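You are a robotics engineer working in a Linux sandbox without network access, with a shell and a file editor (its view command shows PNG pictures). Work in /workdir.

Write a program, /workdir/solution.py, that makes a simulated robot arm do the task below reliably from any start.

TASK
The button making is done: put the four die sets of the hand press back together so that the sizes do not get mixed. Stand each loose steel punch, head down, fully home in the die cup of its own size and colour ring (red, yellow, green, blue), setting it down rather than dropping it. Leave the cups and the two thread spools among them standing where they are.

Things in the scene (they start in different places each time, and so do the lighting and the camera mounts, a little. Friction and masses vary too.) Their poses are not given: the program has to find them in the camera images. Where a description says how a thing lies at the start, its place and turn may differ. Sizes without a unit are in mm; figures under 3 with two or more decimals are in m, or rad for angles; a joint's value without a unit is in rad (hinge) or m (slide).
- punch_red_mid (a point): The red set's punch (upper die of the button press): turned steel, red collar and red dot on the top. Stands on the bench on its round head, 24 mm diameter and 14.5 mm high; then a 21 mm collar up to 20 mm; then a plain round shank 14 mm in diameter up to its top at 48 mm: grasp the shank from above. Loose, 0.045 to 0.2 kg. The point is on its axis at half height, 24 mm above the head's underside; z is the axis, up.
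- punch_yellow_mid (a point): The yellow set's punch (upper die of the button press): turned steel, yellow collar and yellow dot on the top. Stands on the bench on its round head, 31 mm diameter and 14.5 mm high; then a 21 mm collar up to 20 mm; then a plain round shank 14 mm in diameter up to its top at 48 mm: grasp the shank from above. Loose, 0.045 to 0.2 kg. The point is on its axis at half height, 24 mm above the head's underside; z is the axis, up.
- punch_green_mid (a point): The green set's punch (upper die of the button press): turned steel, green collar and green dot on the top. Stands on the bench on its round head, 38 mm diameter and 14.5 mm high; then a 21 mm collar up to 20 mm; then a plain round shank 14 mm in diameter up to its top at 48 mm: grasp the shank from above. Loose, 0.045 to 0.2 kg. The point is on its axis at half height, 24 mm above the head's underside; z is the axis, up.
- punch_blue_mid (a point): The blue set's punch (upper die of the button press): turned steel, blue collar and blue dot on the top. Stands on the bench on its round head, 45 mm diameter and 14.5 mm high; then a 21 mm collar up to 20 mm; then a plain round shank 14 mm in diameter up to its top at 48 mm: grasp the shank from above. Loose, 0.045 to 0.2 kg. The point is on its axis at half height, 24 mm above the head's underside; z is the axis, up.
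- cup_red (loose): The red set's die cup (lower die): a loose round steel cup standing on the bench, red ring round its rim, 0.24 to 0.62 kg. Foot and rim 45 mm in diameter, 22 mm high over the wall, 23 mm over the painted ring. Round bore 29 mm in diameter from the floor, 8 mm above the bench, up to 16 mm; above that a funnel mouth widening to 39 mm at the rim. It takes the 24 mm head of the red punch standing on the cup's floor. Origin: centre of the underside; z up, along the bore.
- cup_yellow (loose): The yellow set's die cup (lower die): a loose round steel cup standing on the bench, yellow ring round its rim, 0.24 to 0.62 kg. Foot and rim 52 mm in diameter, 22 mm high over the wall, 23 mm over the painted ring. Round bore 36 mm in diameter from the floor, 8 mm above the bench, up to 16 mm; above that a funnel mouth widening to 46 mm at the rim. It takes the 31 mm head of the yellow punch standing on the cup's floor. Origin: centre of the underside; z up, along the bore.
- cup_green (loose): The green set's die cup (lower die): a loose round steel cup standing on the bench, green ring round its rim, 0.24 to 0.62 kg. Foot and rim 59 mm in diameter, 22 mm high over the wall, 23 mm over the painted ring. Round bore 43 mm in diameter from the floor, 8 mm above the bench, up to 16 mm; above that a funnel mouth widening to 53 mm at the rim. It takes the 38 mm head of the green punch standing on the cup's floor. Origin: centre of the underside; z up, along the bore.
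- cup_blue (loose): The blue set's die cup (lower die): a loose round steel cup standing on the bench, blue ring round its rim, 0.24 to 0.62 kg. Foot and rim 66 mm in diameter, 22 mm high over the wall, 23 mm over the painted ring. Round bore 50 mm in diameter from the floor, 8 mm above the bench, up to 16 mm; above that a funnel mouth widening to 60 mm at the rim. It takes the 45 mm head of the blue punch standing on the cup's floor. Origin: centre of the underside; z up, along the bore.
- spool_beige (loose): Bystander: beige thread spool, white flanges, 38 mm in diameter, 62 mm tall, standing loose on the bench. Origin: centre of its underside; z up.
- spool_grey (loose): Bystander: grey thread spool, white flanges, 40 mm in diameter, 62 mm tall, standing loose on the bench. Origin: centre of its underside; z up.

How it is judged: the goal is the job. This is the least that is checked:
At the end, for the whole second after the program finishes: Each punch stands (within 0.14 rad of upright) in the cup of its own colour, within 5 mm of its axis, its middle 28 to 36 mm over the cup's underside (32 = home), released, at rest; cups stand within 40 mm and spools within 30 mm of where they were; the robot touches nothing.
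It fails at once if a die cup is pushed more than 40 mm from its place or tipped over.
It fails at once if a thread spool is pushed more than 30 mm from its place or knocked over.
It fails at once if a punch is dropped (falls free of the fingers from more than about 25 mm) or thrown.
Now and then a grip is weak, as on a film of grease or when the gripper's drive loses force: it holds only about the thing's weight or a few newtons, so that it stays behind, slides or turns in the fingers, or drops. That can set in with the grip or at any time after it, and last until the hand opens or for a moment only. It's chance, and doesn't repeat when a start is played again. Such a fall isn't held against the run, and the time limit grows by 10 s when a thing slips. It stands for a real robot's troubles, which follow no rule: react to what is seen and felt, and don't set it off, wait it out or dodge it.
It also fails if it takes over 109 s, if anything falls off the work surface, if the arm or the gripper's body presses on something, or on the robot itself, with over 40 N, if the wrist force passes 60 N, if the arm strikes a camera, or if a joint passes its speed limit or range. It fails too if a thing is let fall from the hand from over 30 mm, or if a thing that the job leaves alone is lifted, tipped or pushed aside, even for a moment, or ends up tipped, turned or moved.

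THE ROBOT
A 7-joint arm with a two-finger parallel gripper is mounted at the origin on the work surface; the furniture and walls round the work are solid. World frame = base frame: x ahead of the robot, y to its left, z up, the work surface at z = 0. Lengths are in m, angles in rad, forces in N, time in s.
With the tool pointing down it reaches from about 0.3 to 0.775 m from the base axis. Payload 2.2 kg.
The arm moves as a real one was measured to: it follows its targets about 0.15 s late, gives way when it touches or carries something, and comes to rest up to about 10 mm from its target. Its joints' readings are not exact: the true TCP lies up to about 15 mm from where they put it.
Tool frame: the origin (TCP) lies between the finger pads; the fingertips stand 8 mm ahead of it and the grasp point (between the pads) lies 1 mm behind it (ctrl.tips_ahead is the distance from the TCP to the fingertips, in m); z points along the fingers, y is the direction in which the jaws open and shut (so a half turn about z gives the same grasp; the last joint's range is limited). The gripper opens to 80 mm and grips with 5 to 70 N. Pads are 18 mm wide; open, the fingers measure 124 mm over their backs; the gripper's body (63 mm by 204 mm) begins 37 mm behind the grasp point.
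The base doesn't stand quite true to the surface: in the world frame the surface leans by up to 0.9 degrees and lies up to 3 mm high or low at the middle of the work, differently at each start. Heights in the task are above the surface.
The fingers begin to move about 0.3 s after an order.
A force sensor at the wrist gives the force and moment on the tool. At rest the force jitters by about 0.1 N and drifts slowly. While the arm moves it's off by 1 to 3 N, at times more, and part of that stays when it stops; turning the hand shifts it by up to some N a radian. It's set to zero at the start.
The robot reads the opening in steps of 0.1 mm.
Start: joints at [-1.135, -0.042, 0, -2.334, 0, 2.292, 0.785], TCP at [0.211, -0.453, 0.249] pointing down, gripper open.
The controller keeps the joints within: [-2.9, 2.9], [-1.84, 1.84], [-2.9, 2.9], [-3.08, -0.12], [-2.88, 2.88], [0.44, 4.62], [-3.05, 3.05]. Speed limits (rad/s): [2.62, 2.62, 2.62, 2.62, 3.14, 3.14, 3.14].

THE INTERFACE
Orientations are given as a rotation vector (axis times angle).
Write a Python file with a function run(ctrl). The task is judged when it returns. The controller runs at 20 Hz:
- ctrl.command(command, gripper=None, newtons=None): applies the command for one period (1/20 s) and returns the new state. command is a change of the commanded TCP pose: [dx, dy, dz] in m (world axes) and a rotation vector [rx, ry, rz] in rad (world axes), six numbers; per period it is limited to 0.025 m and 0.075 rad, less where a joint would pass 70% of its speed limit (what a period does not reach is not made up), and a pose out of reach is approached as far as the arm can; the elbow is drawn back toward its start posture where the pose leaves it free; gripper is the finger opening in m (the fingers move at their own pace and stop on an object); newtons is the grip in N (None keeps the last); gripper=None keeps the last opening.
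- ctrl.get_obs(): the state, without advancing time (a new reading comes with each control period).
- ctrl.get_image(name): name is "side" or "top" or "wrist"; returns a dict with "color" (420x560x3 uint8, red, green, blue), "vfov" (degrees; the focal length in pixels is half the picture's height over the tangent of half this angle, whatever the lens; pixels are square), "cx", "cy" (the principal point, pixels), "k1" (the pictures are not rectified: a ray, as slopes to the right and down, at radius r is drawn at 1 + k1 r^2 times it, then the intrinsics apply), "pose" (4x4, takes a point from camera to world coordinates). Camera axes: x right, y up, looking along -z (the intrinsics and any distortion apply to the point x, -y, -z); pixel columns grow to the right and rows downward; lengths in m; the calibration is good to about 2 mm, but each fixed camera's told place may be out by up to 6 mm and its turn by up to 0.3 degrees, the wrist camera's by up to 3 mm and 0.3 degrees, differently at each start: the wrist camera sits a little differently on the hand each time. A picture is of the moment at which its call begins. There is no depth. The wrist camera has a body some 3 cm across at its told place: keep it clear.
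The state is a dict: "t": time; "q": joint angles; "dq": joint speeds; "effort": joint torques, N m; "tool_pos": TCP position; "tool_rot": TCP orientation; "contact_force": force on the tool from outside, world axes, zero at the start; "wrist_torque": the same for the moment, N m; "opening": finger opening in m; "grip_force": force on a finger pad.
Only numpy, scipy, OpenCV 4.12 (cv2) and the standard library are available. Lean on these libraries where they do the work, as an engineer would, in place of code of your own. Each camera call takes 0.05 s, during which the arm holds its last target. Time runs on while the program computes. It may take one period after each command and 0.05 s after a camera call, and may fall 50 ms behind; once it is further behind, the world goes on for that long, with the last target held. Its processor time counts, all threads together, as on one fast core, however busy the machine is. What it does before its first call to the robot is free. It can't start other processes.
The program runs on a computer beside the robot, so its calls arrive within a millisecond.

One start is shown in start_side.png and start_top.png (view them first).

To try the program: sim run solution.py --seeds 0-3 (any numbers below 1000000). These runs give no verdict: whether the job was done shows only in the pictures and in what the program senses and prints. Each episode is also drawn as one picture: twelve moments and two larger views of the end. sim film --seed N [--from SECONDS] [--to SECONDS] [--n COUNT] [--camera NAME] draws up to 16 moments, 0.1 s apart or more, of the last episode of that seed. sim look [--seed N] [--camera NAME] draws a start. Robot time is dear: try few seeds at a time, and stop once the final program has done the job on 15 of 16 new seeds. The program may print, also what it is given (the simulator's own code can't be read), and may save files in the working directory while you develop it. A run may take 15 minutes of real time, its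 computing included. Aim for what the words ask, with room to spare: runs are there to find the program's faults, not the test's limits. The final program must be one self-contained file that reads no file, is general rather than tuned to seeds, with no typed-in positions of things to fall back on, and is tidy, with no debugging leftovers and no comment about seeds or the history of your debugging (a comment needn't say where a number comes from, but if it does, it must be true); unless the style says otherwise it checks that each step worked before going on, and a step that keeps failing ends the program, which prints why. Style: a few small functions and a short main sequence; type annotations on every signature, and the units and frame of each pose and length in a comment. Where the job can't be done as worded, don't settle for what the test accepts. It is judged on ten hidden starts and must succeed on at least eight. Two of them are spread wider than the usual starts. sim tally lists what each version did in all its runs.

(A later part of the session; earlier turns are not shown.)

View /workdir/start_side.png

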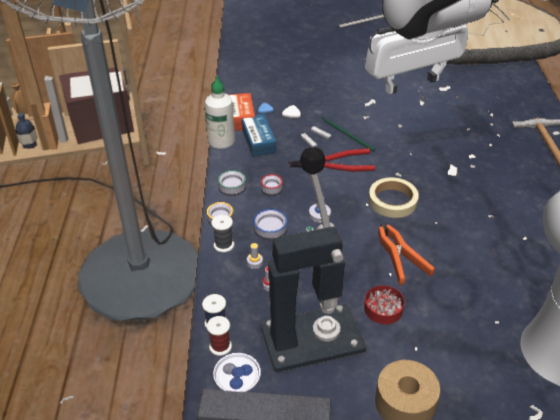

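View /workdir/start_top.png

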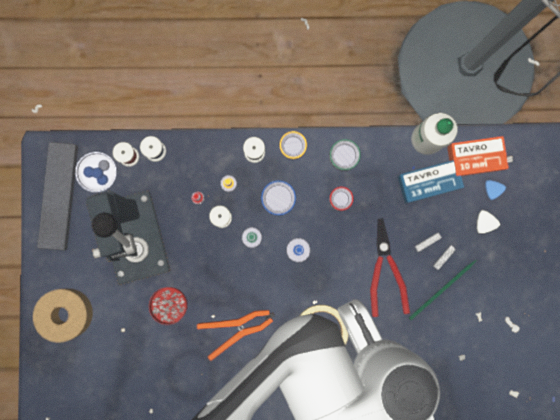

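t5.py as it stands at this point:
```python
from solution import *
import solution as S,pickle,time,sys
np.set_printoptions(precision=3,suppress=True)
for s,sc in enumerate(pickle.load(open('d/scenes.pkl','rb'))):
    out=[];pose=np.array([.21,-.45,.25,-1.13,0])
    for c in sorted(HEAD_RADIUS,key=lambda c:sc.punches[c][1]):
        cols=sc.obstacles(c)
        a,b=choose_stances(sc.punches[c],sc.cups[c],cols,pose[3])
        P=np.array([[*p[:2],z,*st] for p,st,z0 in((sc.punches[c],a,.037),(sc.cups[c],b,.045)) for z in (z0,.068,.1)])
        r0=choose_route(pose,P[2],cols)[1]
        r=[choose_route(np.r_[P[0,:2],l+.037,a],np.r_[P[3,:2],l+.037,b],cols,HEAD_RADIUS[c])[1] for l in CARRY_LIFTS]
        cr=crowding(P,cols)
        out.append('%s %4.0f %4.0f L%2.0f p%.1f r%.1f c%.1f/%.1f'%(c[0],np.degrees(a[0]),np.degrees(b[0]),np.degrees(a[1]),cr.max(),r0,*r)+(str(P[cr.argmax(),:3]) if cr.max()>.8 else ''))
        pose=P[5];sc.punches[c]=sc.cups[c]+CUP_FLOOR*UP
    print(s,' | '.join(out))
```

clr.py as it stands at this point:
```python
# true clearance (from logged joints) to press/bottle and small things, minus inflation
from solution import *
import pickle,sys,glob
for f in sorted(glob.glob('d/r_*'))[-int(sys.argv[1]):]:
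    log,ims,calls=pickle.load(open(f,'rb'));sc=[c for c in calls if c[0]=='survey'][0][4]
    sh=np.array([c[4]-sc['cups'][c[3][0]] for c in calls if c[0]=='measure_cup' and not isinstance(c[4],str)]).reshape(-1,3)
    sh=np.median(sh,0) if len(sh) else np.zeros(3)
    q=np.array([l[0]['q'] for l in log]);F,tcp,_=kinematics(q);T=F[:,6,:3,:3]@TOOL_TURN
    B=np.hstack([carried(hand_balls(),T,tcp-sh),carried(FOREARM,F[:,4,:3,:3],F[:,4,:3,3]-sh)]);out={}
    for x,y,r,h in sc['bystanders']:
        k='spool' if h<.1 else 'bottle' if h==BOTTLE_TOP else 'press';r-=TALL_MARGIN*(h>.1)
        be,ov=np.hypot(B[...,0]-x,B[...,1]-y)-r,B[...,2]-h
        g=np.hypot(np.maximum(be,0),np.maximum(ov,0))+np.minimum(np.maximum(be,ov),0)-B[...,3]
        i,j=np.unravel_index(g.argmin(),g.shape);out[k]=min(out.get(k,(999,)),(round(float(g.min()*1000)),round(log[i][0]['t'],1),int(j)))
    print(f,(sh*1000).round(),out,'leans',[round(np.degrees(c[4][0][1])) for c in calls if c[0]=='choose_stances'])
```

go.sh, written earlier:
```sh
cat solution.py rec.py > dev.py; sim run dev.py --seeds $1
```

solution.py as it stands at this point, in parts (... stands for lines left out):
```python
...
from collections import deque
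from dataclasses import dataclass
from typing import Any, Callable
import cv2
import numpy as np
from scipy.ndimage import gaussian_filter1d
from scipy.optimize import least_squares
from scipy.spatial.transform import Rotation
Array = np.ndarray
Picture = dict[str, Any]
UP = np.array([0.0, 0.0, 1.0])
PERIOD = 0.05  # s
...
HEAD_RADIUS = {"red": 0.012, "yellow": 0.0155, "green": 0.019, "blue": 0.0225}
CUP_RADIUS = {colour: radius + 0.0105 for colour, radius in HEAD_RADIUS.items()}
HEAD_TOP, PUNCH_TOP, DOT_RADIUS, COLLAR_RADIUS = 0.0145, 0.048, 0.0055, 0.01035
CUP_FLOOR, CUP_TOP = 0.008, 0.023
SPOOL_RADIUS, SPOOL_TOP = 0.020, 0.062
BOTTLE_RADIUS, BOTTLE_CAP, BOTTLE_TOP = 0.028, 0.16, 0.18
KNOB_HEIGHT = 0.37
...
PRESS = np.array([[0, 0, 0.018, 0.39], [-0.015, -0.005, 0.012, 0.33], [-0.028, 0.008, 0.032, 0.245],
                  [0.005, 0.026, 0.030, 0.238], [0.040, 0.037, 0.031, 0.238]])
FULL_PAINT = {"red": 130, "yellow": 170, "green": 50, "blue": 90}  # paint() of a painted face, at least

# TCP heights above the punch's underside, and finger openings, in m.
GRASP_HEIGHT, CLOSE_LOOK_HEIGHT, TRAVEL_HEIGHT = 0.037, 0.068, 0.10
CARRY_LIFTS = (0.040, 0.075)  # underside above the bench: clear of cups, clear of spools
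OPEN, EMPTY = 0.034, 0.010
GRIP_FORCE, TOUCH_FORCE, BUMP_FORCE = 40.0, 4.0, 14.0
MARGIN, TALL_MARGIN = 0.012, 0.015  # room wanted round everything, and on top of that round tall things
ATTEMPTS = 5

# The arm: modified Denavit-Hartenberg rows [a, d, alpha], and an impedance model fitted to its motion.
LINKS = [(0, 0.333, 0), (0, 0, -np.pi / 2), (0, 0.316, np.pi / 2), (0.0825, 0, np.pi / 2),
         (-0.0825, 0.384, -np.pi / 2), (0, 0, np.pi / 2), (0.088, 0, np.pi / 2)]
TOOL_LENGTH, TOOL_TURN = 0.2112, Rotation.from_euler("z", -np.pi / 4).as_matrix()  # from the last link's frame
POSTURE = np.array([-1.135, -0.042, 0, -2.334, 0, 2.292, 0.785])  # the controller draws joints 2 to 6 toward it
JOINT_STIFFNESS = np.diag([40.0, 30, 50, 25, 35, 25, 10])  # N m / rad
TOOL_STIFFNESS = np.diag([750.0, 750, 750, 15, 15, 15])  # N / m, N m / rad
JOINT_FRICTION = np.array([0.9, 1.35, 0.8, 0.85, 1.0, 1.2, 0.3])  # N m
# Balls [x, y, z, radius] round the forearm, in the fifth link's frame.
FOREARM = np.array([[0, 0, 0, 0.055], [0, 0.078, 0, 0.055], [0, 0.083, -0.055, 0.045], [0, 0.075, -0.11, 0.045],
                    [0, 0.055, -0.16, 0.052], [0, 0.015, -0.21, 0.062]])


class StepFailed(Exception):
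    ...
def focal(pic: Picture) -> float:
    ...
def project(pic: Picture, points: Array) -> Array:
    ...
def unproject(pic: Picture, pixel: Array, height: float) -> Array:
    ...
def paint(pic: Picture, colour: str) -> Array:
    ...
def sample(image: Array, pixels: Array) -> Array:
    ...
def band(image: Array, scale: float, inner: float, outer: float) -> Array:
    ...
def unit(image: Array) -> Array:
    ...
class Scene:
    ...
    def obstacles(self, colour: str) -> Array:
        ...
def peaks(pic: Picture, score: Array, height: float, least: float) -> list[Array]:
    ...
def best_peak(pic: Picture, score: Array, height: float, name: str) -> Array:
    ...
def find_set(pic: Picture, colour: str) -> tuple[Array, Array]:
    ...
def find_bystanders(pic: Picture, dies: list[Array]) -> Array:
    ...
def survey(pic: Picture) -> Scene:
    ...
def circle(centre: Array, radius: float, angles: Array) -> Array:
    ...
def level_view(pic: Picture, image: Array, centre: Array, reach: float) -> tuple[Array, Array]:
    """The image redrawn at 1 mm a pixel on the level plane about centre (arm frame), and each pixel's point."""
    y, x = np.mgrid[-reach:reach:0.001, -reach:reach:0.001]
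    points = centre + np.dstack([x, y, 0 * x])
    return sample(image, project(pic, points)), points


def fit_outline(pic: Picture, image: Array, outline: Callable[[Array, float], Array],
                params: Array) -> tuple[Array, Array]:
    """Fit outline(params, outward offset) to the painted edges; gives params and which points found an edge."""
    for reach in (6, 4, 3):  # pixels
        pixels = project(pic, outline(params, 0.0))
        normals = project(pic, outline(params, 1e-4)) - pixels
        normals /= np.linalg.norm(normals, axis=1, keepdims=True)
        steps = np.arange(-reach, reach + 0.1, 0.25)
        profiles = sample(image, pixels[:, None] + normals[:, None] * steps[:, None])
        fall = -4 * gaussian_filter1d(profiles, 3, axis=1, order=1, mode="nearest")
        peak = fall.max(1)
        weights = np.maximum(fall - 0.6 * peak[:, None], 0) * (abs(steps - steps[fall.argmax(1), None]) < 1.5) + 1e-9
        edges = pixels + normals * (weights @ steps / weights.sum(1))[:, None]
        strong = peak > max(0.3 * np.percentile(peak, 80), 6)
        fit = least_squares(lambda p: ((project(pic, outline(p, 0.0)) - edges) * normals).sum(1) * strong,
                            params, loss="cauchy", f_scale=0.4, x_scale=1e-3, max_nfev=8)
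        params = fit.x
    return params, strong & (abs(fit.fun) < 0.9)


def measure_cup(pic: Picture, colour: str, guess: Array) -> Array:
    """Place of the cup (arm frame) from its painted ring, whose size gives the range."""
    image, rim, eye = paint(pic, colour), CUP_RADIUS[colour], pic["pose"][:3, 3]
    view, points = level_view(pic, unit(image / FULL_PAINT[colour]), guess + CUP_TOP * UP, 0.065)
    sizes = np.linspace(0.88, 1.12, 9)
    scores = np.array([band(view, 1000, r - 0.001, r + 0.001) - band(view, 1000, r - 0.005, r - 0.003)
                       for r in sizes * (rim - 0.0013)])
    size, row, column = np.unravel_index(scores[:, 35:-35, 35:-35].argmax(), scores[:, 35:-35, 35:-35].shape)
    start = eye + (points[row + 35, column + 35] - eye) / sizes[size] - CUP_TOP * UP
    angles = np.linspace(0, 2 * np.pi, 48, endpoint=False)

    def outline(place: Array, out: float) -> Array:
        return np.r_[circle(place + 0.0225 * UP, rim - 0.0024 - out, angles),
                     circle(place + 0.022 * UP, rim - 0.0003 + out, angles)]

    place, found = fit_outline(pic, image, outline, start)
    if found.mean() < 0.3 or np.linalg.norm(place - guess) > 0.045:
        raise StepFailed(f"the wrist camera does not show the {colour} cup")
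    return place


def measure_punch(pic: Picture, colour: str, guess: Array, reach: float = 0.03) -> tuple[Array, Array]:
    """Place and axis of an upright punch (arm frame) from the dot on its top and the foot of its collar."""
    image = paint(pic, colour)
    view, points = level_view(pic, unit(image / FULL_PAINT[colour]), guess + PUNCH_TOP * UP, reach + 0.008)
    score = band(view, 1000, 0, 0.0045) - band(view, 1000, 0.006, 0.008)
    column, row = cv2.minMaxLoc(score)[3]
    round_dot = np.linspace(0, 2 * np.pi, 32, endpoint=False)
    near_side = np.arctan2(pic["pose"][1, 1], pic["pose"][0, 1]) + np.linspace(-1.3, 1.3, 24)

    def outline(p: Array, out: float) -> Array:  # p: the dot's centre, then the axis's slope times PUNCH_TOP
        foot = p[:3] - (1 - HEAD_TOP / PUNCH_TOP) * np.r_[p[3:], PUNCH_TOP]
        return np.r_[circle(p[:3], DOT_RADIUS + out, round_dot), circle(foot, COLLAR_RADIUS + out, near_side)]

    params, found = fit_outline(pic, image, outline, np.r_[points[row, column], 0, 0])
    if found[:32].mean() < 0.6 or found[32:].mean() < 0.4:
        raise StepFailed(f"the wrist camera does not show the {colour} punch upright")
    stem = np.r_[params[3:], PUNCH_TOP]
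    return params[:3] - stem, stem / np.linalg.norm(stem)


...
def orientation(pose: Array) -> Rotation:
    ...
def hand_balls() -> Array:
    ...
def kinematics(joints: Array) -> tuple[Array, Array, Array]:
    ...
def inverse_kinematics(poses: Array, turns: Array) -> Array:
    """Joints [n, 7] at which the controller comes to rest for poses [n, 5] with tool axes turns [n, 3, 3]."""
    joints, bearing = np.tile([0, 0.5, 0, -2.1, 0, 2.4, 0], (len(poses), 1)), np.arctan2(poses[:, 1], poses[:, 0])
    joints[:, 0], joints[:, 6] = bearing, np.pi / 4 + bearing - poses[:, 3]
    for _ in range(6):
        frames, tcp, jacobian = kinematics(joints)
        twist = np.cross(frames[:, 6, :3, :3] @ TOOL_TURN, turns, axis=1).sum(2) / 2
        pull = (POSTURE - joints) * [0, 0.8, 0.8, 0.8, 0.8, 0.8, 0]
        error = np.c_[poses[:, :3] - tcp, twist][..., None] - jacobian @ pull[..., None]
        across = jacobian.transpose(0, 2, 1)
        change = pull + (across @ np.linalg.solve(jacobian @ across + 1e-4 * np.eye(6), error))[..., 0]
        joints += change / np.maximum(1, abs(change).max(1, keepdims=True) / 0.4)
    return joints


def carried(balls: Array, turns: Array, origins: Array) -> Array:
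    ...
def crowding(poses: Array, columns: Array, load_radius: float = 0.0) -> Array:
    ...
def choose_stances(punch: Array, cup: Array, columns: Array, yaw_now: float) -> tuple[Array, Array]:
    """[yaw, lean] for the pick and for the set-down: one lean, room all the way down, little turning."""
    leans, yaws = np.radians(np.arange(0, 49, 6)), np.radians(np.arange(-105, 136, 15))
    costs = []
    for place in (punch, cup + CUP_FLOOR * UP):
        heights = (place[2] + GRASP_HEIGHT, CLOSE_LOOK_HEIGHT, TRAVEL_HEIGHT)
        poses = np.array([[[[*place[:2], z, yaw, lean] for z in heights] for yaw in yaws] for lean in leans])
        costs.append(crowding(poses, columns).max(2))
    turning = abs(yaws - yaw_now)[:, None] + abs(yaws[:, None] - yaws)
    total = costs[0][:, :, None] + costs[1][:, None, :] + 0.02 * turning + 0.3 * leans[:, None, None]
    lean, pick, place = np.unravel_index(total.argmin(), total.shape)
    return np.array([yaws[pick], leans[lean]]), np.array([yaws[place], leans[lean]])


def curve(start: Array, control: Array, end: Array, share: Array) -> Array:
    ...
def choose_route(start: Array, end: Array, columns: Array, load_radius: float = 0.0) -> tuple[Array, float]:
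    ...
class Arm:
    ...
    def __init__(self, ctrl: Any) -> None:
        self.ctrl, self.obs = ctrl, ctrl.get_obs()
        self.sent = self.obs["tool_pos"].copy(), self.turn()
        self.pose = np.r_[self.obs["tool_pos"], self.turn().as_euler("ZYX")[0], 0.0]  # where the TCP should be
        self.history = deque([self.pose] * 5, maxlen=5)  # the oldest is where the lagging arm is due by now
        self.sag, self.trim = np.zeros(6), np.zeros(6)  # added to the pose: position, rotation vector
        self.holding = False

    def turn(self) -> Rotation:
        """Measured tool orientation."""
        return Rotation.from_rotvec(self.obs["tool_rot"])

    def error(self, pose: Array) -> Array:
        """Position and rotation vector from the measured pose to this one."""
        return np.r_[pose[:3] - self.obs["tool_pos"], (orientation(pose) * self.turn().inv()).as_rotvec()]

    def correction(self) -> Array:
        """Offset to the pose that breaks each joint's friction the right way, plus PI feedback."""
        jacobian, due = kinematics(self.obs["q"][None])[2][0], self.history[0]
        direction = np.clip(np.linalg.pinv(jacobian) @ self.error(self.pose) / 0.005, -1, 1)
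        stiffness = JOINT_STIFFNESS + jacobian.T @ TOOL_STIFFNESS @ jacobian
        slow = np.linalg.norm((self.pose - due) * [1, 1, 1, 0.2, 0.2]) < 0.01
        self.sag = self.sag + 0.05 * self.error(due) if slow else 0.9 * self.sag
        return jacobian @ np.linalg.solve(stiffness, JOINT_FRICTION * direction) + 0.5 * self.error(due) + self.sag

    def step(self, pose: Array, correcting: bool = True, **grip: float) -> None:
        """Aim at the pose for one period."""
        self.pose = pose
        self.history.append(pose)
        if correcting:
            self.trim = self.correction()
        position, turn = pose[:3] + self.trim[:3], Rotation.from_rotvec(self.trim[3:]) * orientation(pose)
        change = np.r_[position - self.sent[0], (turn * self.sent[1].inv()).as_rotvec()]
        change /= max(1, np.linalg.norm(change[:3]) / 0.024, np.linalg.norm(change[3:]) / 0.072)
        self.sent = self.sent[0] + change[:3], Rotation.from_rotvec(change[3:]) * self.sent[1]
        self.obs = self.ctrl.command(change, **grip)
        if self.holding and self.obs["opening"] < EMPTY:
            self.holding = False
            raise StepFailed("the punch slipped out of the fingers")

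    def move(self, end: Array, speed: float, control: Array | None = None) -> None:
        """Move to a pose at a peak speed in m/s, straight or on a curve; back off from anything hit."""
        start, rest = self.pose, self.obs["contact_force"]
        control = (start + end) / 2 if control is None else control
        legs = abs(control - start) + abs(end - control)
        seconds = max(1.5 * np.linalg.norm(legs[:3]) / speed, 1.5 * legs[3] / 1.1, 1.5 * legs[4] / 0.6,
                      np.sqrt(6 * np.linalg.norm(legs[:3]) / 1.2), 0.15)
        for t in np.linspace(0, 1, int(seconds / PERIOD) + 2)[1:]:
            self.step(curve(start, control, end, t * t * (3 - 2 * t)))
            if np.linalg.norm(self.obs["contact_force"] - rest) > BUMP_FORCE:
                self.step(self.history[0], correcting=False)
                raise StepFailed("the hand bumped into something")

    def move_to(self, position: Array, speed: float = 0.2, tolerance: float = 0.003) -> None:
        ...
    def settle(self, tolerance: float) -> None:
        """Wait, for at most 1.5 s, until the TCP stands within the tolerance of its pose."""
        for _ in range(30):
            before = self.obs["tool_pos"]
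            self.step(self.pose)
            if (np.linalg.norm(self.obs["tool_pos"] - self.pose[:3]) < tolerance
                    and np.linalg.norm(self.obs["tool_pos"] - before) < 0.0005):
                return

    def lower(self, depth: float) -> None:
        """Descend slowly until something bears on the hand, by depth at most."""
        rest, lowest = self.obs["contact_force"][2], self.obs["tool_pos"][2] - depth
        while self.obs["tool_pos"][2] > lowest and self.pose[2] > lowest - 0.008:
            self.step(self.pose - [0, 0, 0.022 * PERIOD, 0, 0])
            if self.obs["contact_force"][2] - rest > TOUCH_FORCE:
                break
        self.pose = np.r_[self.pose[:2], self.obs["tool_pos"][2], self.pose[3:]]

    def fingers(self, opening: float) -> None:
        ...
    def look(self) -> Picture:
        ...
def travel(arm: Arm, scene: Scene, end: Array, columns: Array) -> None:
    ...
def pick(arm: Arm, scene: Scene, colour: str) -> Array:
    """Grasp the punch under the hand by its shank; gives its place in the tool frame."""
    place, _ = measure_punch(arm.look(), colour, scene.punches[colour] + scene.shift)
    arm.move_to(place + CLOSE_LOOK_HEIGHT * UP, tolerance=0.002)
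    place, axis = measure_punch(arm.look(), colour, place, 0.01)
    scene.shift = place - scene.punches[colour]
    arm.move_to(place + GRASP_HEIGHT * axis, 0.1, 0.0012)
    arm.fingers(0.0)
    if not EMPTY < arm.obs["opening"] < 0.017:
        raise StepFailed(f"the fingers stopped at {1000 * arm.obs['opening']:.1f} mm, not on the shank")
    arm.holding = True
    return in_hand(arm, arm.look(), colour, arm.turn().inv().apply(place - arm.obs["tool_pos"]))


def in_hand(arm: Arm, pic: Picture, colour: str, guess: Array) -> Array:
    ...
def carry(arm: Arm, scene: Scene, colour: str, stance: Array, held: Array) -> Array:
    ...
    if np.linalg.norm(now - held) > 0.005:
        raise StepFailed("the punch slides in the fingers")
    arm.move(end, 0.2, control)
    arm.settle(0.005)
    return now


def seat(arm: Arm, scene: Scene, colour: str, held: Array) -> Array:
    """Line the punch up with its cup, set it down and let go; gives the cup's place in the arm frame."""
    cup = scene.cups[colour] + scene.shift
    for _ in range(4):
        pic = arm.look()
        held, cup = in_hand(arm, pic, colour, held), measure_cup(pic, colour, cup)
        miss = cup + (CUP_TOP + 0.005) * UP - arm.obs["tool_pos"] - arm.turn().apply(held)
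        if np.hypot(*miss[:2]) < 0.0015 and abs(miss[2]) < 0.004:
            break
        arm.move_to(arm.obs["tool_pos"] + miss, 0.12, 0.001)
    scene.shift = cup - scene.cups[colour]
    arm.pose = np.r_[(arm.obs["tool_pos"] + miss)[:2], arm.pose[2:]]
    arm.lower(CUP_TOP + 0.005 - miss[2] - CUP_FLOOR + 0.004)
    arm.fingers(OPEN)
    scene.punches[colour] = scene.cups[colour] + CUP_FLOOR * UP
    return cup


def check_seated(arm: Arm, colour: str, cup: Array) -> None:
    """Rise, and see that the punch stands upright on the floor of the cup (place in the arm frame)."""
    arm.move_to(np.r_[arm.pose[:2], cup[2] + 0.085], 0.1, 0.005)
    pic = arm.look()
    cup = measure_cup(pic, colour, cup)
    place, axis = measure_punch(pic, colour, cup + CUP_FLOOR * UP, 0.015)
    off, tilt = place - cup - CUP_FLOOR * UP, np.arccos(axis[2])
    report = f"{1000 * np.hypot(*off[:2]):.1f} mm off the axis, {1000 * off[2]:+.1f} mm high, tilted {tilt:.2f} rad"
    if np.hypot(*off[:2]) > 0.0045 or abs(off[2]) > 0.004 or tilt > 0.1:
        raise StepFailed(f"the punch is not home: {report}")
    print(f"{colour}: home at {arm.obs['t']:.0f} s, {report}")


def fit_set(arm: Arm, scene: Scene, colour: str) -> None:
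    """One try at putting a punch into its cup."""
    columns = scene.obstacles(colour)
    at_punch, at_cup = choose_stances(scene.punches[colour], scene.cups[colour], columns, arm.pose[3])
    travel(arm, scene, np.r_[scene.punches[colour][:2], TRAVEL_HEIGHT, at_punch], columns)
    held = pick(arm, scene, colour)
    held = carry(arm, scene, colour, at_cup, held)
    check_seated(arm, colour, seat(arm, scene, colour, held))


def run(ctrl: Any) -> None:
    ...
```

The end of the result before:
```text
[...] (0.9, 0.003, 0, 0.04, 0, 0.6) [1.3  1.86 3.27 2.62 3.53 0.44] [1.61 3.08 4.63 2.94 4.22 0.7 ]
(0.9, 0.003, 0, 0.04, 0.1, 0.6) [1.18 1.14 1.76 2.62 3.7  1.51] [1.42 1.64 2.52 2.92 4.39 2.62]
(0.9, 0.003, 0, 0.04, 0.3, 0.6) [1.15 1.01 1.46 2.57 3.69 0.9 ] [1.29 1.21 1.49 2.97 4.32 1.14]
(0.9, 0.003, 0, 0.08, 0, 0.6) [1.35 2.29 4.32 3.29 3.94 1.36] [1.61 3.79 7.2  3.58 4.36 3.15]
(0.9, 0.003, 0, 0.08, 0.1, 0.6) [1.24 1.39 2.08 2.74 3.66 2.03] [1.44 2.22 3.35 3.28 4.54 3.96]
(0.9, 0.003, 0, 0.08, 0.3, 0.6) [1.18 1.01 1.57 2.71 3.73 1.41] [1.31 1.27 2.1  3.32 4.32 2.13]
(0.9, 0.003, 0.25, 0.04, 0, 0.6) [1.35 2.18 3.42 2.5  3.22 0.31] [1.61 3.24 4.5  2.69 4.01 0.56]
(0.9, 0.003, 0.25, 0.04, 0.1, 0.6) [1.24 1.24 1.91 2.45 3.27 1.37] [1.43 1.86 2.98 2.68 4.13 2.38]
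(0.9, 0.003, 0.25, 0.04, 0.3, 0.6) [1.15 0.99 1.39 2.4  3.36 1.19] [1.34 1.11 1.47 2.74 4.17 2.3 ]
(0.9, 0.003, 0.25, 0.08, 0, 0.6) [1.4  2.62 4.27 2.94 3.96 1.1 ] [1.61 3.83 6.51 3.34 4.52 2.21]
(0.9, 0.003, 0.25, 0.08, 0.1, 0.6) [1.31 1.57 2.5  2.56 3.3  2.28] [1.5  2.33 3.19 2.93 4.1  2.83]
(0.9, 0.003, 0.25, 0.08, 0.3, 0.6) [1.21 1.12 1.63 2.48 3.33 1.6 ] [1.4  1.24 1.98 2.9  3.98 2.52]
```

```bash
cd /workdir; python3 - <<'E'
s=open('solution.py').read()
def rep(a,b,new):
    global s
    i=s.index(a);j=s.index(b,i) if b else len(s);s=s[:i]+new+s[j:]
def sub(a,b):
    global s
    assert a in s,a
    s=s.replace(a,b)
sub("np.array([0.9, 1.35, 0.8, 0.85, 1.0, 1.2, 0.3])  # N m","np.array([0.6, 1.3, 0.9, 0.6, 0.8, 1.1, 0.3])  # N m; on the low side, as too much makes the arm hunt")
sub("""POSTURE = np.array([-1.135, -0.042, 0, -2.334, 0, 2.292, 0.785])  # the controller draws joints 2 to 6 toward it
""","""POSTURE = np.array([-1.135, -0.042, 0, -2.334, 0, 2.292, 0.785])
DRAWN = np.array([0, 1, 1, 1, 1, 1, 0])  # the joints that the controller draws toward POSTURE
""")
sub("(POSTURE - joints) * [0, 0.8, 0.8, 0.8, 0.8, 0.8, 0]","0.8 * DRAWN * (POSTURE - joints)")
sub("""        self.holding = False

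    def turn""","""        self.slide = np.zeros(7)  # the way each joint is being moved, -1 to 1
        self.holding = False

    def turn""")
rep("    def error(","    def step",'''    def correction(self) -> Array:
        """Offset to the pose that overcomes each joint's friction the way it must go, plus PI feedback."""
        jacobian, due, last = kinematics(self.obs["q"][None])[2][0], self.history[0], self.history[-2]
        error = np.r_[due[:3] - self.obs["tool_pos"], (orientation(due) * self.turn().inv()).as_rotvec()]
        motion = np.r_[self.pose[:3] - last[:3], (orientation(self.pose) * orientation(last).inv()).as_rotvec()]
        slow = np.linalg.norm((self.pose - due) * [1, 1, 1, 0.2, 0.2]) < 0.01
        drift = 0.027 * DRAWN * (POSTURE - self.obs["q"])
        wanted = drift + np.linalg.pinv(jacobian) @ (motion + 0.2 * slow * error - jacobian @ drift)
        self.slide = np.clip(self.slide + wanted / 0.001, -1, 1)
        self.sag = self.sag + 0.04 * error if slow else 0.9 * self.sag
        stiffness = JOINT_STIFFNESS + jacobian.T @ TOOL_STIFFNESS @ jacobian
        return jacobian @ np.linalg.solve(stiffness, JOINT_FRICTION * self.slide) + 0.2 * error + self.sag

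''')
sub("np.linalg.norm(legs[:3]) / 1.2), 0.15)","np.linalg.norm(legs[:3]) / 0.6), 0.15)")
sub("for at most 1.5 s","for at most 1.2 s");sub("for _ in range(30):\n            before = self.obs[\"tool_pos\"]","for _ in range(24):\n            before = self.obs[\"tool_pos\"]")
sub("< 0.0005):","< 0.0004):")
# vision
sub('''def fit_outline(pic: Picture, image: Array, outline: Callable[[Array, float], Array],
                params: Array) -> tuple[Array, Array]:
    """Fit outline(params, outward offset) to the painted edges; gives params and which points found an edge."""
''','''def fit_outline(pic: Picture, image: Array, outline: Callable[[Array, float], Array], params: Array,
                prior: Callable[[Array], Array], ceiling: Array | float = np.inf) -> tuple[Array, Array]:
    """Fit outline(params, outward offset) to the edges of the paint; gives params and which points found an edge.

    prior(params) adds residuals in pixels; paint above a point's ceiling is ignored, and so is shading within it.
    """
''')
sub("profiles = sample(image, pixels[:, None] + normals[:, None] * steps[:, None])","profiles = np.minimum(sample(image, pixels[:, None] + normals[:, None] * steps[:, None]), ceiling)")
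sub("strong = peak > max(0.3 * np.percentile(peak, 80), 6)","strong = peak > max(0.2 * np.percentile(peak, 90), 6)")
sub('''least_squares(lambda p: ((project(pic, outline(p, 0.0)) - edges) * normals).sum(1) * strong,
''','''least_squares(lambda p: np.r_[((project(pic, outline(p, 0.0)) - edges) * normals).sum(1) * strong, prior(p)],
''')
sub("strong & (abs(fit.fun) < 0.9)","strong & (abs(fit.fun[:len(strong)]) < 0.9)")
sub("fit_outline(pic, image, outline, start)\n    if found.mean() < 0.3","fit_outline(pic, image, outline, start, lambda p: 100 * (p[2:] - guess[2]))\n    if found.mean() < 0.18")
sub("np.linspace(-1.3, 1.3, 24)","np.linspace(-0.75, 0.75, 16)")
sub('''fit_outline(pic, image, outline, np.r_[points[row, column], 0, 0])
    if found[:32].mean() < 0.6 or found[32:].mean() < 0.4:''','''fit_outline(pic, image, outline, np.r_[points[row, column], 0, 0], lambda p: 100 * p[3:],
                                np.r_[np.full(32, np.inf), np.full(16, 0.8 * FULL_PAINT[colour])][:, None])
    if found[:32].mean() < 0.6:''')
sub("    stem = np.r_[params[3:], PUNCH_TOP]\n","    stem = np.r_[params[3:] * (found[32:].mean() > 0.5), PUNCH_TOP]  # seen from straight above, the shank hides the collar\n")
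sub("np.arange(0, 49, 6)","np.arange(0, 43, 6)")
sub('''    total = costs[0][:, :, None] + costs[1][:, None, :] + 0.02 * turning + 0.3 * leans[:, None, None]
''','''    halfway = np.array([[[*(punch + cup)[:2] / 2, TRAVEL_HEIGHT, yaw, lean] for yaw in yaws] for lean in leans])
    passed = (yaws[:, None, None] - yaws) * (yaws[:, None] - yaws) < 0  # [pick, set-down, yaw between them]
    on_the_way = (crowding(halfway, columns[:0])[:, None, None] * passed).max(3)
    total = costs[0][:, :, None] + costs[1][:, None, :] + on_the_way + 0.02 * turning + 0.3 * leans[:, None, None]
''')
sub("0.1, 0.0012)","0.1, 0.0015)");sub("tolerance=0.002)","tolerance=0.003)")
sub("for _ in range(4):\n        pic = arm.look()","for _ in range(3):\n        pic = arm.look()")
rep("def seat(","def check_seated",'''def seat(arm: Arm, scene: Scene, colour: str, held: Array) -> Array:
    """Line the punch up with its cup, set it down and let go; gives the cup's place in the arm frame."""
    cup = scene.cups[colour] + scene.shift
    for looks_left in (2, 1, 0):
        pic = arm.look()
        held, cup = in_hand(arm, pic, colour, held), measure_cup(pic, colour, cup)
        target = cup + HOVER * UP - arm.turn().apply(held)
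        if not looks_left or np.all(abs(target - arm.obs["tool_pos"]) < [0.002, 0.002, 0.004]):
            break
        arm.move_to(target, 0.12, 0.0015)
    scene.shift = cup - scene.cups[colour]
    arm.move(np.r_[target[:2], arm.pose[2:]], 0.05)
    arm.lower(target[2] - HOVER + CUP_FLOOR - 0.004)
    arm.fingers(OPEN)
    return cup


''')
sub("OPEN, EMPTY =","HOVER = CUP_TOP + 0.006  # underside above the bench while lining up\nOPEN, EMPTY =")
sub('''    def lower(self, depth: float) -> None:
        """Descend slowly until something bears on the hand, by depth at most."""
        rest, lowest = self.obs["contact_force"][2], self.obs["tool_pos"][2] - depth
''','''    def lower(self, lowest: float) -> None:
        """Descend slowly until something bears on the hand or the TCP reaches z = lowest."""
        rest = self.obs["contact_force"][2]
''')
sub("> 0.0045 or abs(off[2]) > 0.004 or tilt > 0.1","> 0.0045 or not -0.007 < off[2] < 0.004 or tilt > 0.12")
rep("def fit_set(",None,'''def transfer(arm: Arm, scene: Scene, colour: str) -> None:
    """One try at putting a punch into its cup."""
    columns = scene.obstacles(colour)
    at_punch, at_cup = choose_stances(scene.punches[colour], scene.cups[colour], columns, arm.pose[3])
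    travel(arm, scene, np.r_[scene.punches[colour][:2], TRAVEL_HEIGHT, at_punch], columns)
    held = pick(arm, scene, colour)
    grasp = arm.pose
    try:
        cup = seat(arm, scene, colour, carry(arm, scene, colour, at_cup, held))
    except StepFailed:
        if arm.holding:
            put_back(arm, scene, colour, grasp)
        raise
    check_seated(arm, colour, cup)
    scene.punches[colour] = scene.cups[colour] + CUP_FLOOR * UP


def put_back(arm: Arm, scene: Scene, colour: str, grasp: Array) -> None:
    """Set the held punch down at the pose (arm frame) where it was grasped."""
    if np.linalg.norm((arm.pose - grasp)[:2]) > 0.005:
        shift, height = np.r_[scene.shift, 0, 0], CARRY_LIFTS[-1] + GRASP_HEIGHT + scene.shift[2]
        arm.move(np.r_[arm.pose[:2], height, arm.pose[3:]], 0.12)
        end = np.r_[grasp[:2], height, grasp[3:]]
        control, _ = choose_route(arm.pose - shift, end - shift, scene.obstacles(colour), HEAD_RADIUS[colour])
        arm.move(end, 0.2, control + shift)
    arm.move_to(grasp[:3] + 0.022 * UP, 0.12)
    arm.lower(grasp[2] - 0.002)


def find_again(arm: Arm, scene: Scene, colour: str, first: Picture, home: Array) -> None:
    """Let go, and map the punch anew: under the hand, or else by what has changed since the first top picture."""
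    arm.fingers(OPEN)
    arm.move_to(np.r_[arm.pose[:2], TRAVEL_HEIGHT + scene.shift[2]], 0.12, 0.005)
    try:
        place, _ = measure_punch(arm.look(), colour, np.r_[arm.pose[:2], scene.shift[2]], 0.05)
        scene.punches[colour] = place - scene.shift
    except StepFailed:
        travel(arm, scene, home - np.r_[scene.shift, 0, 0], scene.obstacles(colour))
        pic = arm.ctrl.get_image("top")
        gain = (paint(pic, colour) - np.maximum(paint(first, colour), 0)) / (0.4 * FULL_PAINT[colour])
        for place in peaks(pic, band(gain, focal(pic) / pic["pose"][2, 3], 0, 0.008), 0.02, 0.25)[:1]:
            scene.punches[colour] = place


def fit_set(arm: Arm, scene: Scene, colour: str, first: Picture, home: Array) -> None:
    """Put a punch into its cup, trying again after a slip or a miss."""
    for _ in range(ATTEMPTS):
        try:
            return transfer(arm, scene, colour)
        except StepFailed as why:
            print(f"{colour}: {why} (at {arm.obs['t']:.1f} s)")
            find_again(arm, scene, colour, first, home)
    raise StepFailed(f"the {colour} punch is not in its cup after {ATTEMPTS} tries")


def run(ctrl: Any) -> None:
    """Put the four die sets together."""
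    arm = Arm(ctrl)
    first, home = ctrl.get_image("top"), arm.pose
    try:
        scene = survey(first)
        for colour in sorted(HEAD_RADIUS, key=lambda c: scene.punches[c][1]):
            fit_set(arm, scene, colour, first, home)
        print("all four punches are home")
    except StepFailed as why:
        print(f"stopped: {why}")
''')
open('solution.py','w').write(s)
E
cat > replay.py <<'E'
from solution import *
import solution as S,pickle,sys,glob
np.set_printoptions(precision=1,suppress=True,linewidth=200)
fo=S.fit_outline;last={}
def spy(*a):
    r=fo(*a);last['f']=r[1];return r
S.fit_outline=spy
for n in sys.argv[1:]:
    log,ims,calls=pickle.load(open(glob.glob(f'd/r_{int(n):03d}*')[0],'rb'))
    for name,t,i,a,out in calls:
        if not name.startswith('measure'): continue
        try: r=np.ravel(getattr(S,name)(ims[i][1],*a))
        except StepFailed as e: r=None
        f=last['f'];k=32 if 'punch' in name else 48
        print(n,i,name,a[0],None if r is None else r*1000,'%.2f %.2f'%(f[:k].mean(),f[k:].mean()),'was failed' if isinstance(out,str) else '')
E
python3 replay.py 2 3; python3 t5.py | grep -E '\[|r[1-9]|c[1-9]\../[1-9]|^41'
```

```text
2 1 measure_punch red [ 472.3 -469.4    4.    23.6   31.7  999.2] 1.00 1.00 
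2 2 measure_punch red [ 472.3 -468.4    3.8   23.7   26.6  999.4] 1.00 1.00 
2 3 measure_punch red [ 472.7 -467.4    5.6   27.4   31.9  999.1] 1.00 1.00 
2 4 measure_punch red [ 471.3 -469.1   47.2   27.7   31.   999.1] 1.00 1.00 
2 5 measure_punch red [ 479.2 -213.7   45.4    2.6   56.2  998.4] 1.00 1.00 was failed
2 13 measure_punch yellow [ 446.9 -420.     1.3   16.7   25.3  999.5] 1.00 1.00 
2 14 measure_punch yellow [ 447.2 -419.     3.5   18.    29.8  999.4] 1.00 1.00 
2 15 measure_punch yellow [ 447.  -418.4    5.4    5.7   36.7  999.3] 1.00 1.00 
2 16 measure_punch yellow [ 447.1 -420.    45.3    4.1   40.5  999.2] 1.00 1.00 
2 17 measure_punch yellow [ 405.5 -205.    46.7    6.3   35.4  999.4] 1.00 1.00 
2 17 measure_cup yellow [ 409.9 -198.5    5. ] 0.35 0.65 
2 18 measure_punch yellow [ 409.6 -197.6   31.8    2.8   35.4  999.4] 1.00 1.00 
2 18 measure_cup yellow [ 410.3 -198.1    5.1] 0.21 0.58 
2 19 measure_cup yellow [ 410.1 -198.6    5.1] 0.38 1.00 
2 19 measure_punch yellow [ 410.9 -198.     9.6   10.7   23.1  999.7] 1.00 1.00 
2 20 measure_punch blue [ 391.1 -358.8    5.7    8.    33.8  999.4] 1.00 0.94 
2 21 measure_punch blue [ 391.4 -357.3    6.9    5.7   29.4  999.6] 1.00 1.00 
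2 22 measure_punch blue [ 388.1 -356.     7.9    2.5   32.7  999.5] 1.00 1.00 
2 23 measure_punch blue [ 388.3 -355.5   47.6    4.7   23.5  999.7] 1.00 1.00 
2 24 measure_punch blue [ 561.3 -432.3   48.8    7.3   18.2  999.8] 1.00 1.00 
2 24 measure_cup blue [ 562.2 -429.5    6.3] 0.67 0.54 
2 25 measure_punch blue [ 563.  -429.1   33.9    4.8   22.9  999.7] 1.00 1.00 
2 25 measure_cup blue [ 562.5 -429.     7. ] 0.50 0.56 
2 26 measure_cup blue [ 562.2 -429.5    7.3] 0.77 0.65 
2 26 measure_punch blue [ 562.3 -430.9   14.5    4.7   32.9  999.4] 1.00 0.94 
2 27 measure_punch green [ 334.4 -282.3    4.8   11.3   37.   999.3] 1.00 1.00 
2 28 measure_punch green [ 334.9 -281.9    5.9    8.2   53.   998.6] 1.00 0.75 
2 29 measure_punch green [ 331.7 -279.5    6.8    5.    26.   999.6] 1.00 1.00 was failed
3 1 measure_punch red [ 478.8 -453.5    4.3  -11.3    6.3  999.9] 1.00 1.00 
3 2 measure_punch red [ 479.1 -453.2    5.6   -6.7    5.9 1000. ] 1.00 1.00 
3 3 measure_punch red [ 477.6 -454.3    6.7   -5.4    5.3 1000. ] 1.00 1.00 
3 4 measure_punch red [ 477.  -455.8   45.6   -3.6   -1.6 1000. ] 1.00 1.00 
3 5 measure_punch red [ 475.5 -385.5   51.    -0.5   -3.4 1000. ] 1.00 1.00 
3 5 measure_cup red [ 476.7 -379.     8.4] 0.38 0.73 
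3 6 measure_punch red [ 476.4 -379.5   36.    -3.1   -1.2 1000. ] 1.00 1.00 
3 6 measure_cup red [ 477.  -378.6    8.4] 0.31 0.85 
3 7 measure_punch red [ 475.5 -377.5   33.8   -3.3   -1.4 1000. ] 1.00 1.00 
3 7 measure_cup red [ 476.4 -378.2    6.7] 0.42 0.54 
3 8 measure_cup red [ 476.4 -378.9    6.8] 0.54 0.60 
3 8 measure_punch red [ 477.5 -379.3   13.6  -12.7    3.4  999.9] 1.00 1.00 
3 9 measure_punch green [ 418.7 -339.3    2.8    4.7   23.2  999.7] 1.00 1.00 
3 10 measure_punch green [ 419.1 -338.7    4.3   10.4   33.6  999.4] 1.00 1.00 
3 11 measure_punch green [ 421.1 -337.1    5.8   -0.9   14.5  999.9] 1.00 0.88 
3 12 measure_punch green [ 416.  -341.4   45.9    9.5    3.8  999.9] 1.00 1.00 
3 13 measure_punch green [ 366.6 -252.9   47.     6.8    7.6  999.9] 1.00 0.94 
3 13 measure_cup green [ 373.1 -241.6    3.8] 0.69 0.42 
3 14 measure_punch green [ 376.3 -242.7   33.4    1.5    3.7 1000. ] 1.00 0.94 
3 14 measure_cup green [ 373.2 -241.3    5.2] 0.46 0.48 
3 15 measure_punch green [ 371.1 -240.2   31.4    6.9    9.9  999.9] 1.00 0.94 
3 15 measure_cup green [ 373.7 -241.1    6.4] 0.38 0.56 
3 16 measure_punch green [ 375.9 -241.5   35.4    2.3    4.8 1000. ] 1.00 0.94 
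3 16 measure_cup green [ 373.7 -241.2    6.5] 0.35 0.56 
3 17 measure_cup green [ 371.6 -241.     6.2] 0.44 1.00 
3 17 measure_punch green [ 368.4 -242.9   11.1    4.2   20.1  999.8] 1.00 1.00 
3 18 measure_punch blue [ 571.6 -313.2    6.3  -14.4   11.7  999.8] 1.00 1.00 
3 19 measure_punch blue [ 572.2 -311.9    7.7  -19.2   11.   999.8] 1.00 1.00 
3 20 measure_punch blue [ 572.6 -310.4    9.3  -10.     8.8  999.9] 1.00 1.00 
3 21 measure_punch blue [ 576.1 -312.5   51.5   -5.     8.4 1000. ] 1.00 1.00 
3 22 measure_punch blue [ 561.  -457.1   48.4   -2.2    9.2 1000. ] 1.00 1.00 was failed
3 30 measure_punch yellow [ 493.9 -130.3    1.6   -9.3    0.3 1000. ] 1.00 1.00 
3 31 measure_punch yellow [ 494.2 -129.5    4.8  -10.3    2.   999.9] 1.00 1.00 
3 32 measure_punch yellow [ 496.3 -129.     6.1   -2.     3.6 1000. ] 1.00 1.00 
3 33 measure_punch yellow [ 494.8 -128.4   45.9    2.1    2.3 1000. ] 1.00 1.00 
3 34 measure_punch yellow [ 563.9 -168.2   42.7   -1.5   -3.3 1000. ] 1.00 1.00 
3 34 measure_cup yellow [ 558.2 -169.6    8.8] 0.00 0.56 was failed
31 y  -60  -60 L 0 p0.0 r0.0 c0.0/0.0 | r  -60  -60 L 0 p0.0 r0.0 c0.0/0.0 | b   60   60 L12 p0.0 r0.0 c0.0/0.0 | g  120  120 L36 p1.2 r0.0 c0.1/0.0[ 0.486 -0.129  0.037]
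36 y   30   90 L18 p0.0 r0.0 c0.4/0.0 | b   90   90 L 0 p0.0 r0.0 c0.0/0.0 | g   75   30 L36 p0.0 r0.0 c0.0/0.0 | r   60   60 L42 p0.9 r0.0 c0.1/0.0[ 0.477 -0.145  0.037]
41 r  -60  -60 L 0 p0.0 r0.0 c0.0/0.0 | g   45   60 L18 p0.0 r0.0 c0.0/0.0 | y   30  105 L42 p1.1 r0.0 c0.0/0.0[ 0.573 -0.352  0.037] | b  105  105 L 6 p0.0 r0.0 c0.0/0.0
```

```bash
cd /workdir; cat > t9.py <<'E'
from solution import *
import pickle,glob
np.set_printoptions(precision=2,suppress=True,linewidth=200)
for n in (1,2,3):
    log,ims,calls=pickle.load(open(glob.glob(f'd/r_{n:03d}*')[0],'rb'))
    for name,t,i,a,out in calls:
        if name!='measure_cup' or ims[i][2]['opening']<.03: continue
        pic=ims[i][1];c=a[0];rim=CUP_RADIUS[c];ang=np.linspace(0,2*np.pi,48,endpoint=False)
        ol=lambda p,o:np.r_[circle(p[:3]+.023*UP,rim-p[3]-o,ang),circle(p[:3]+(.023-p[4])*UP,rim+o,ang)]
        p,f=fit_outline(pic,paint(pic,c),ol,np.r_[out,.0028,.0005],lambda p:p[:0]);print(c,(p[:3]-out)*1000,p[3:]*1000,f[:48].mean(),f[48:].mean())
E
python3 t9.py
```

```text
red [-0.02 -0.28 -2.61] [ 2.52 -0.18] 1.0 1.0
yellow [ 0.02 -0.13 -2.3 ] [ 2.62 -0.23] 1.0 1.0
blue [-0.03 -0.13 -0.74] [ 2.6  -0.26] 0.9375 0.9375
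red [ 0.24  0.22 -1.03] [ 2.76 -0.19] 0.8541666666666666 0.8541666666666666
green [-0.23 -0.23 -2.14] [ 2.62 -0.16] 1.0 1.0
```

```bash
cd /workdir; python3 - <<'E'
s=open('solution.py').read()
a=s.index("        return np.r_[circle(place + 0.0225");b=s.index("\n\n",a)
s=s[:a]+'''        centre = place + CUP_TOP * UP
        return np.r_[circle(centre, rim - 0.0028 - out, angles), circle(centre, rim - 0.0002 + out, angles)]'''+s[b:]
s=s.replace("sizes * (rim - 0.0013)","sizes * (rim - 0.0015)")
open('solution.py','w').write(s)
E
python3 replay.py 2 3 | grep cup; sh go.sh 39; sh go.sh 4;sh go.sh 20; python3 clr.py 3
```

```text
2 17 measure_cup yellow [ 409.9 -198.4    3.6] 0.65 0.65 
2 18 measure_cup yellow [ 410.3 -198.2    3.5] 0.52 0.56 
2 19 measure_cup yellow [ 410.1 -198.4    4.2] 1.00 1.00 
2 24 measure_cup blue [ 562.1 -429.1    6.5] 0.67 0.67 
2 25 measure_cup blue [ 562.4 -428.7    6.6] 0.69 0.65 
2 26 measure_cup blue [ 562.2 -429.1    7.5] 0.94 0.88 
3 5 measure_cup red [ 476.5 -378.9    6.9] 0.73 0.75 
3 6 measure_cup red [ 476.8 -378.5    6.8] 0.75 0.85 
3 7 measure_cup red [ 476.9 -378.4    6.7] 0.75 0.83 
3 8 measure_cup red [ 476.9 -379.     6.7] 0.85 0.85 
3 13 measure_cup green [ 373.2 -241.3    4.9] 0.73 0.73 
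3 14 measure_cup green [ 373.5 -241.1    4.9] 0.54 0.56 
3 15 measure_cup green [ 373.8 -240.9    5.4] 0.54 0.56 
3 16 measure_cup green [ 373.6 -241.1    5.1] 0.54 0.56 
3 17 measure_cup green [ 371.6 -240.8    5.3] 1.00 1.00 
3 34 measure_cup yellow [ 558.1 -169.6    7.5] 0.50 0.56 was failed
seed 39: ran (62.53 s, 0.78 s of it while the program computed)
  peaks (forces smoothed over 0.04 s; joint_speed as a share of its limit): {'wrist_N': 6.5, 'joint_speed': 0.4}
  printed:
    red: home at 13 s, 0.7 mm off the axis, -1.2 mm high, tilted 0.01 rad
    green: home at 29 s, 1.9 mm off the axis, -1.9 mm high, tilted 0.02 rad
    blue: the punch slipped out of the fingers (at 35.3 s)
    blue: home at 48 s, 0.8 mm off the axis, -1.2 mm high, tilted 0.02 rad
    yellow: home at 61 s, 0.9 mm off the axis, -2.1 mm high, tilted 0.01 rad
    all four punches are home
    /workdir/d/r_004_2552.pkl
seed 39 drawn, picture: /workdir/pics/film_15_39.png
1 run
seed 4: ran (53.8 s, 0.7 s of it while the program computed)
  peaks (forces smoothed over 0.04 s; joint_speed as a share of its limit): {'wrist_N': 5.9, 'joint_speed': 0.38}
  printed:
    green: home at 13 s, 0.7 mm off the axis, -1.1 mm high, tilted 0.02 rad
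    yellow: home at 27 s, 1.6 mm off the axis, -0.8 mm high, tilted 0.05 rad
    blue: home at 40 s, 1.2 mm off the axis, -1.1 mm high, tilted 0.04 rad
    red: home at 52 s, 0.6 mm off the axis, -1.3 mm high, tilted 0.03 rad
    all four punches are home
    /workdir/d/r_005_2581.pkl
seed 4 drawn, picture: /workdir/pics/film_16_4.png
1 run
seed 20: ran (54.23 s, 0.68 s of it while the program computed)
  peaks (forces smoothed over 0.04 s; joint_speed as a share of its limit): {'wrist_N': 7.46, 'joint_speed': 0.32}
  printed:
    green: home at 14 s, 1.5 mm off the axis, -1.9 mm high, tilted 0.06 rad
    yellow: home at 28 s, 2.1 mm off the axis, -2.0 mm high, tilted 0.03 rad
    blue: home at 40 s, 1.8 mm off the axis, -1.9 mm high, tilted 0.03 rad
    red: home at 53 s, 2.0 mm off the axis, -0.7 mm high, tilted 0.06 rad
    all four punches are home
    /workdir/d/r_006_2604.pkl
seed 20 drawn, picture: /workdir/pics/film_17_20.png
1 run
d/r_004_2552.pkl [ 1. -4.  7.] {'spool': (10, 33.2, 6), 'press': (24, 28.0, 31), 'bottle': (56, 6.6, 27)} leans [0, 12, 0, 0, 42]
d/r_005_2581.pkl [  6. -11.   6.] {'spool': (10, 18.6, 7), 'press': (20, 45.9, 34), 'bottle': (43, 39.4, 28)} leans [0, 12, 12, 36]
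d/r_006_2604.pkl [ 5. -1.  8.] {'spool': (20, 13.2, 15), 'press': (25, 14.2, 33), 'bottle': (113, 8.1, 23)} leans [12, 0, 0, 12]
```

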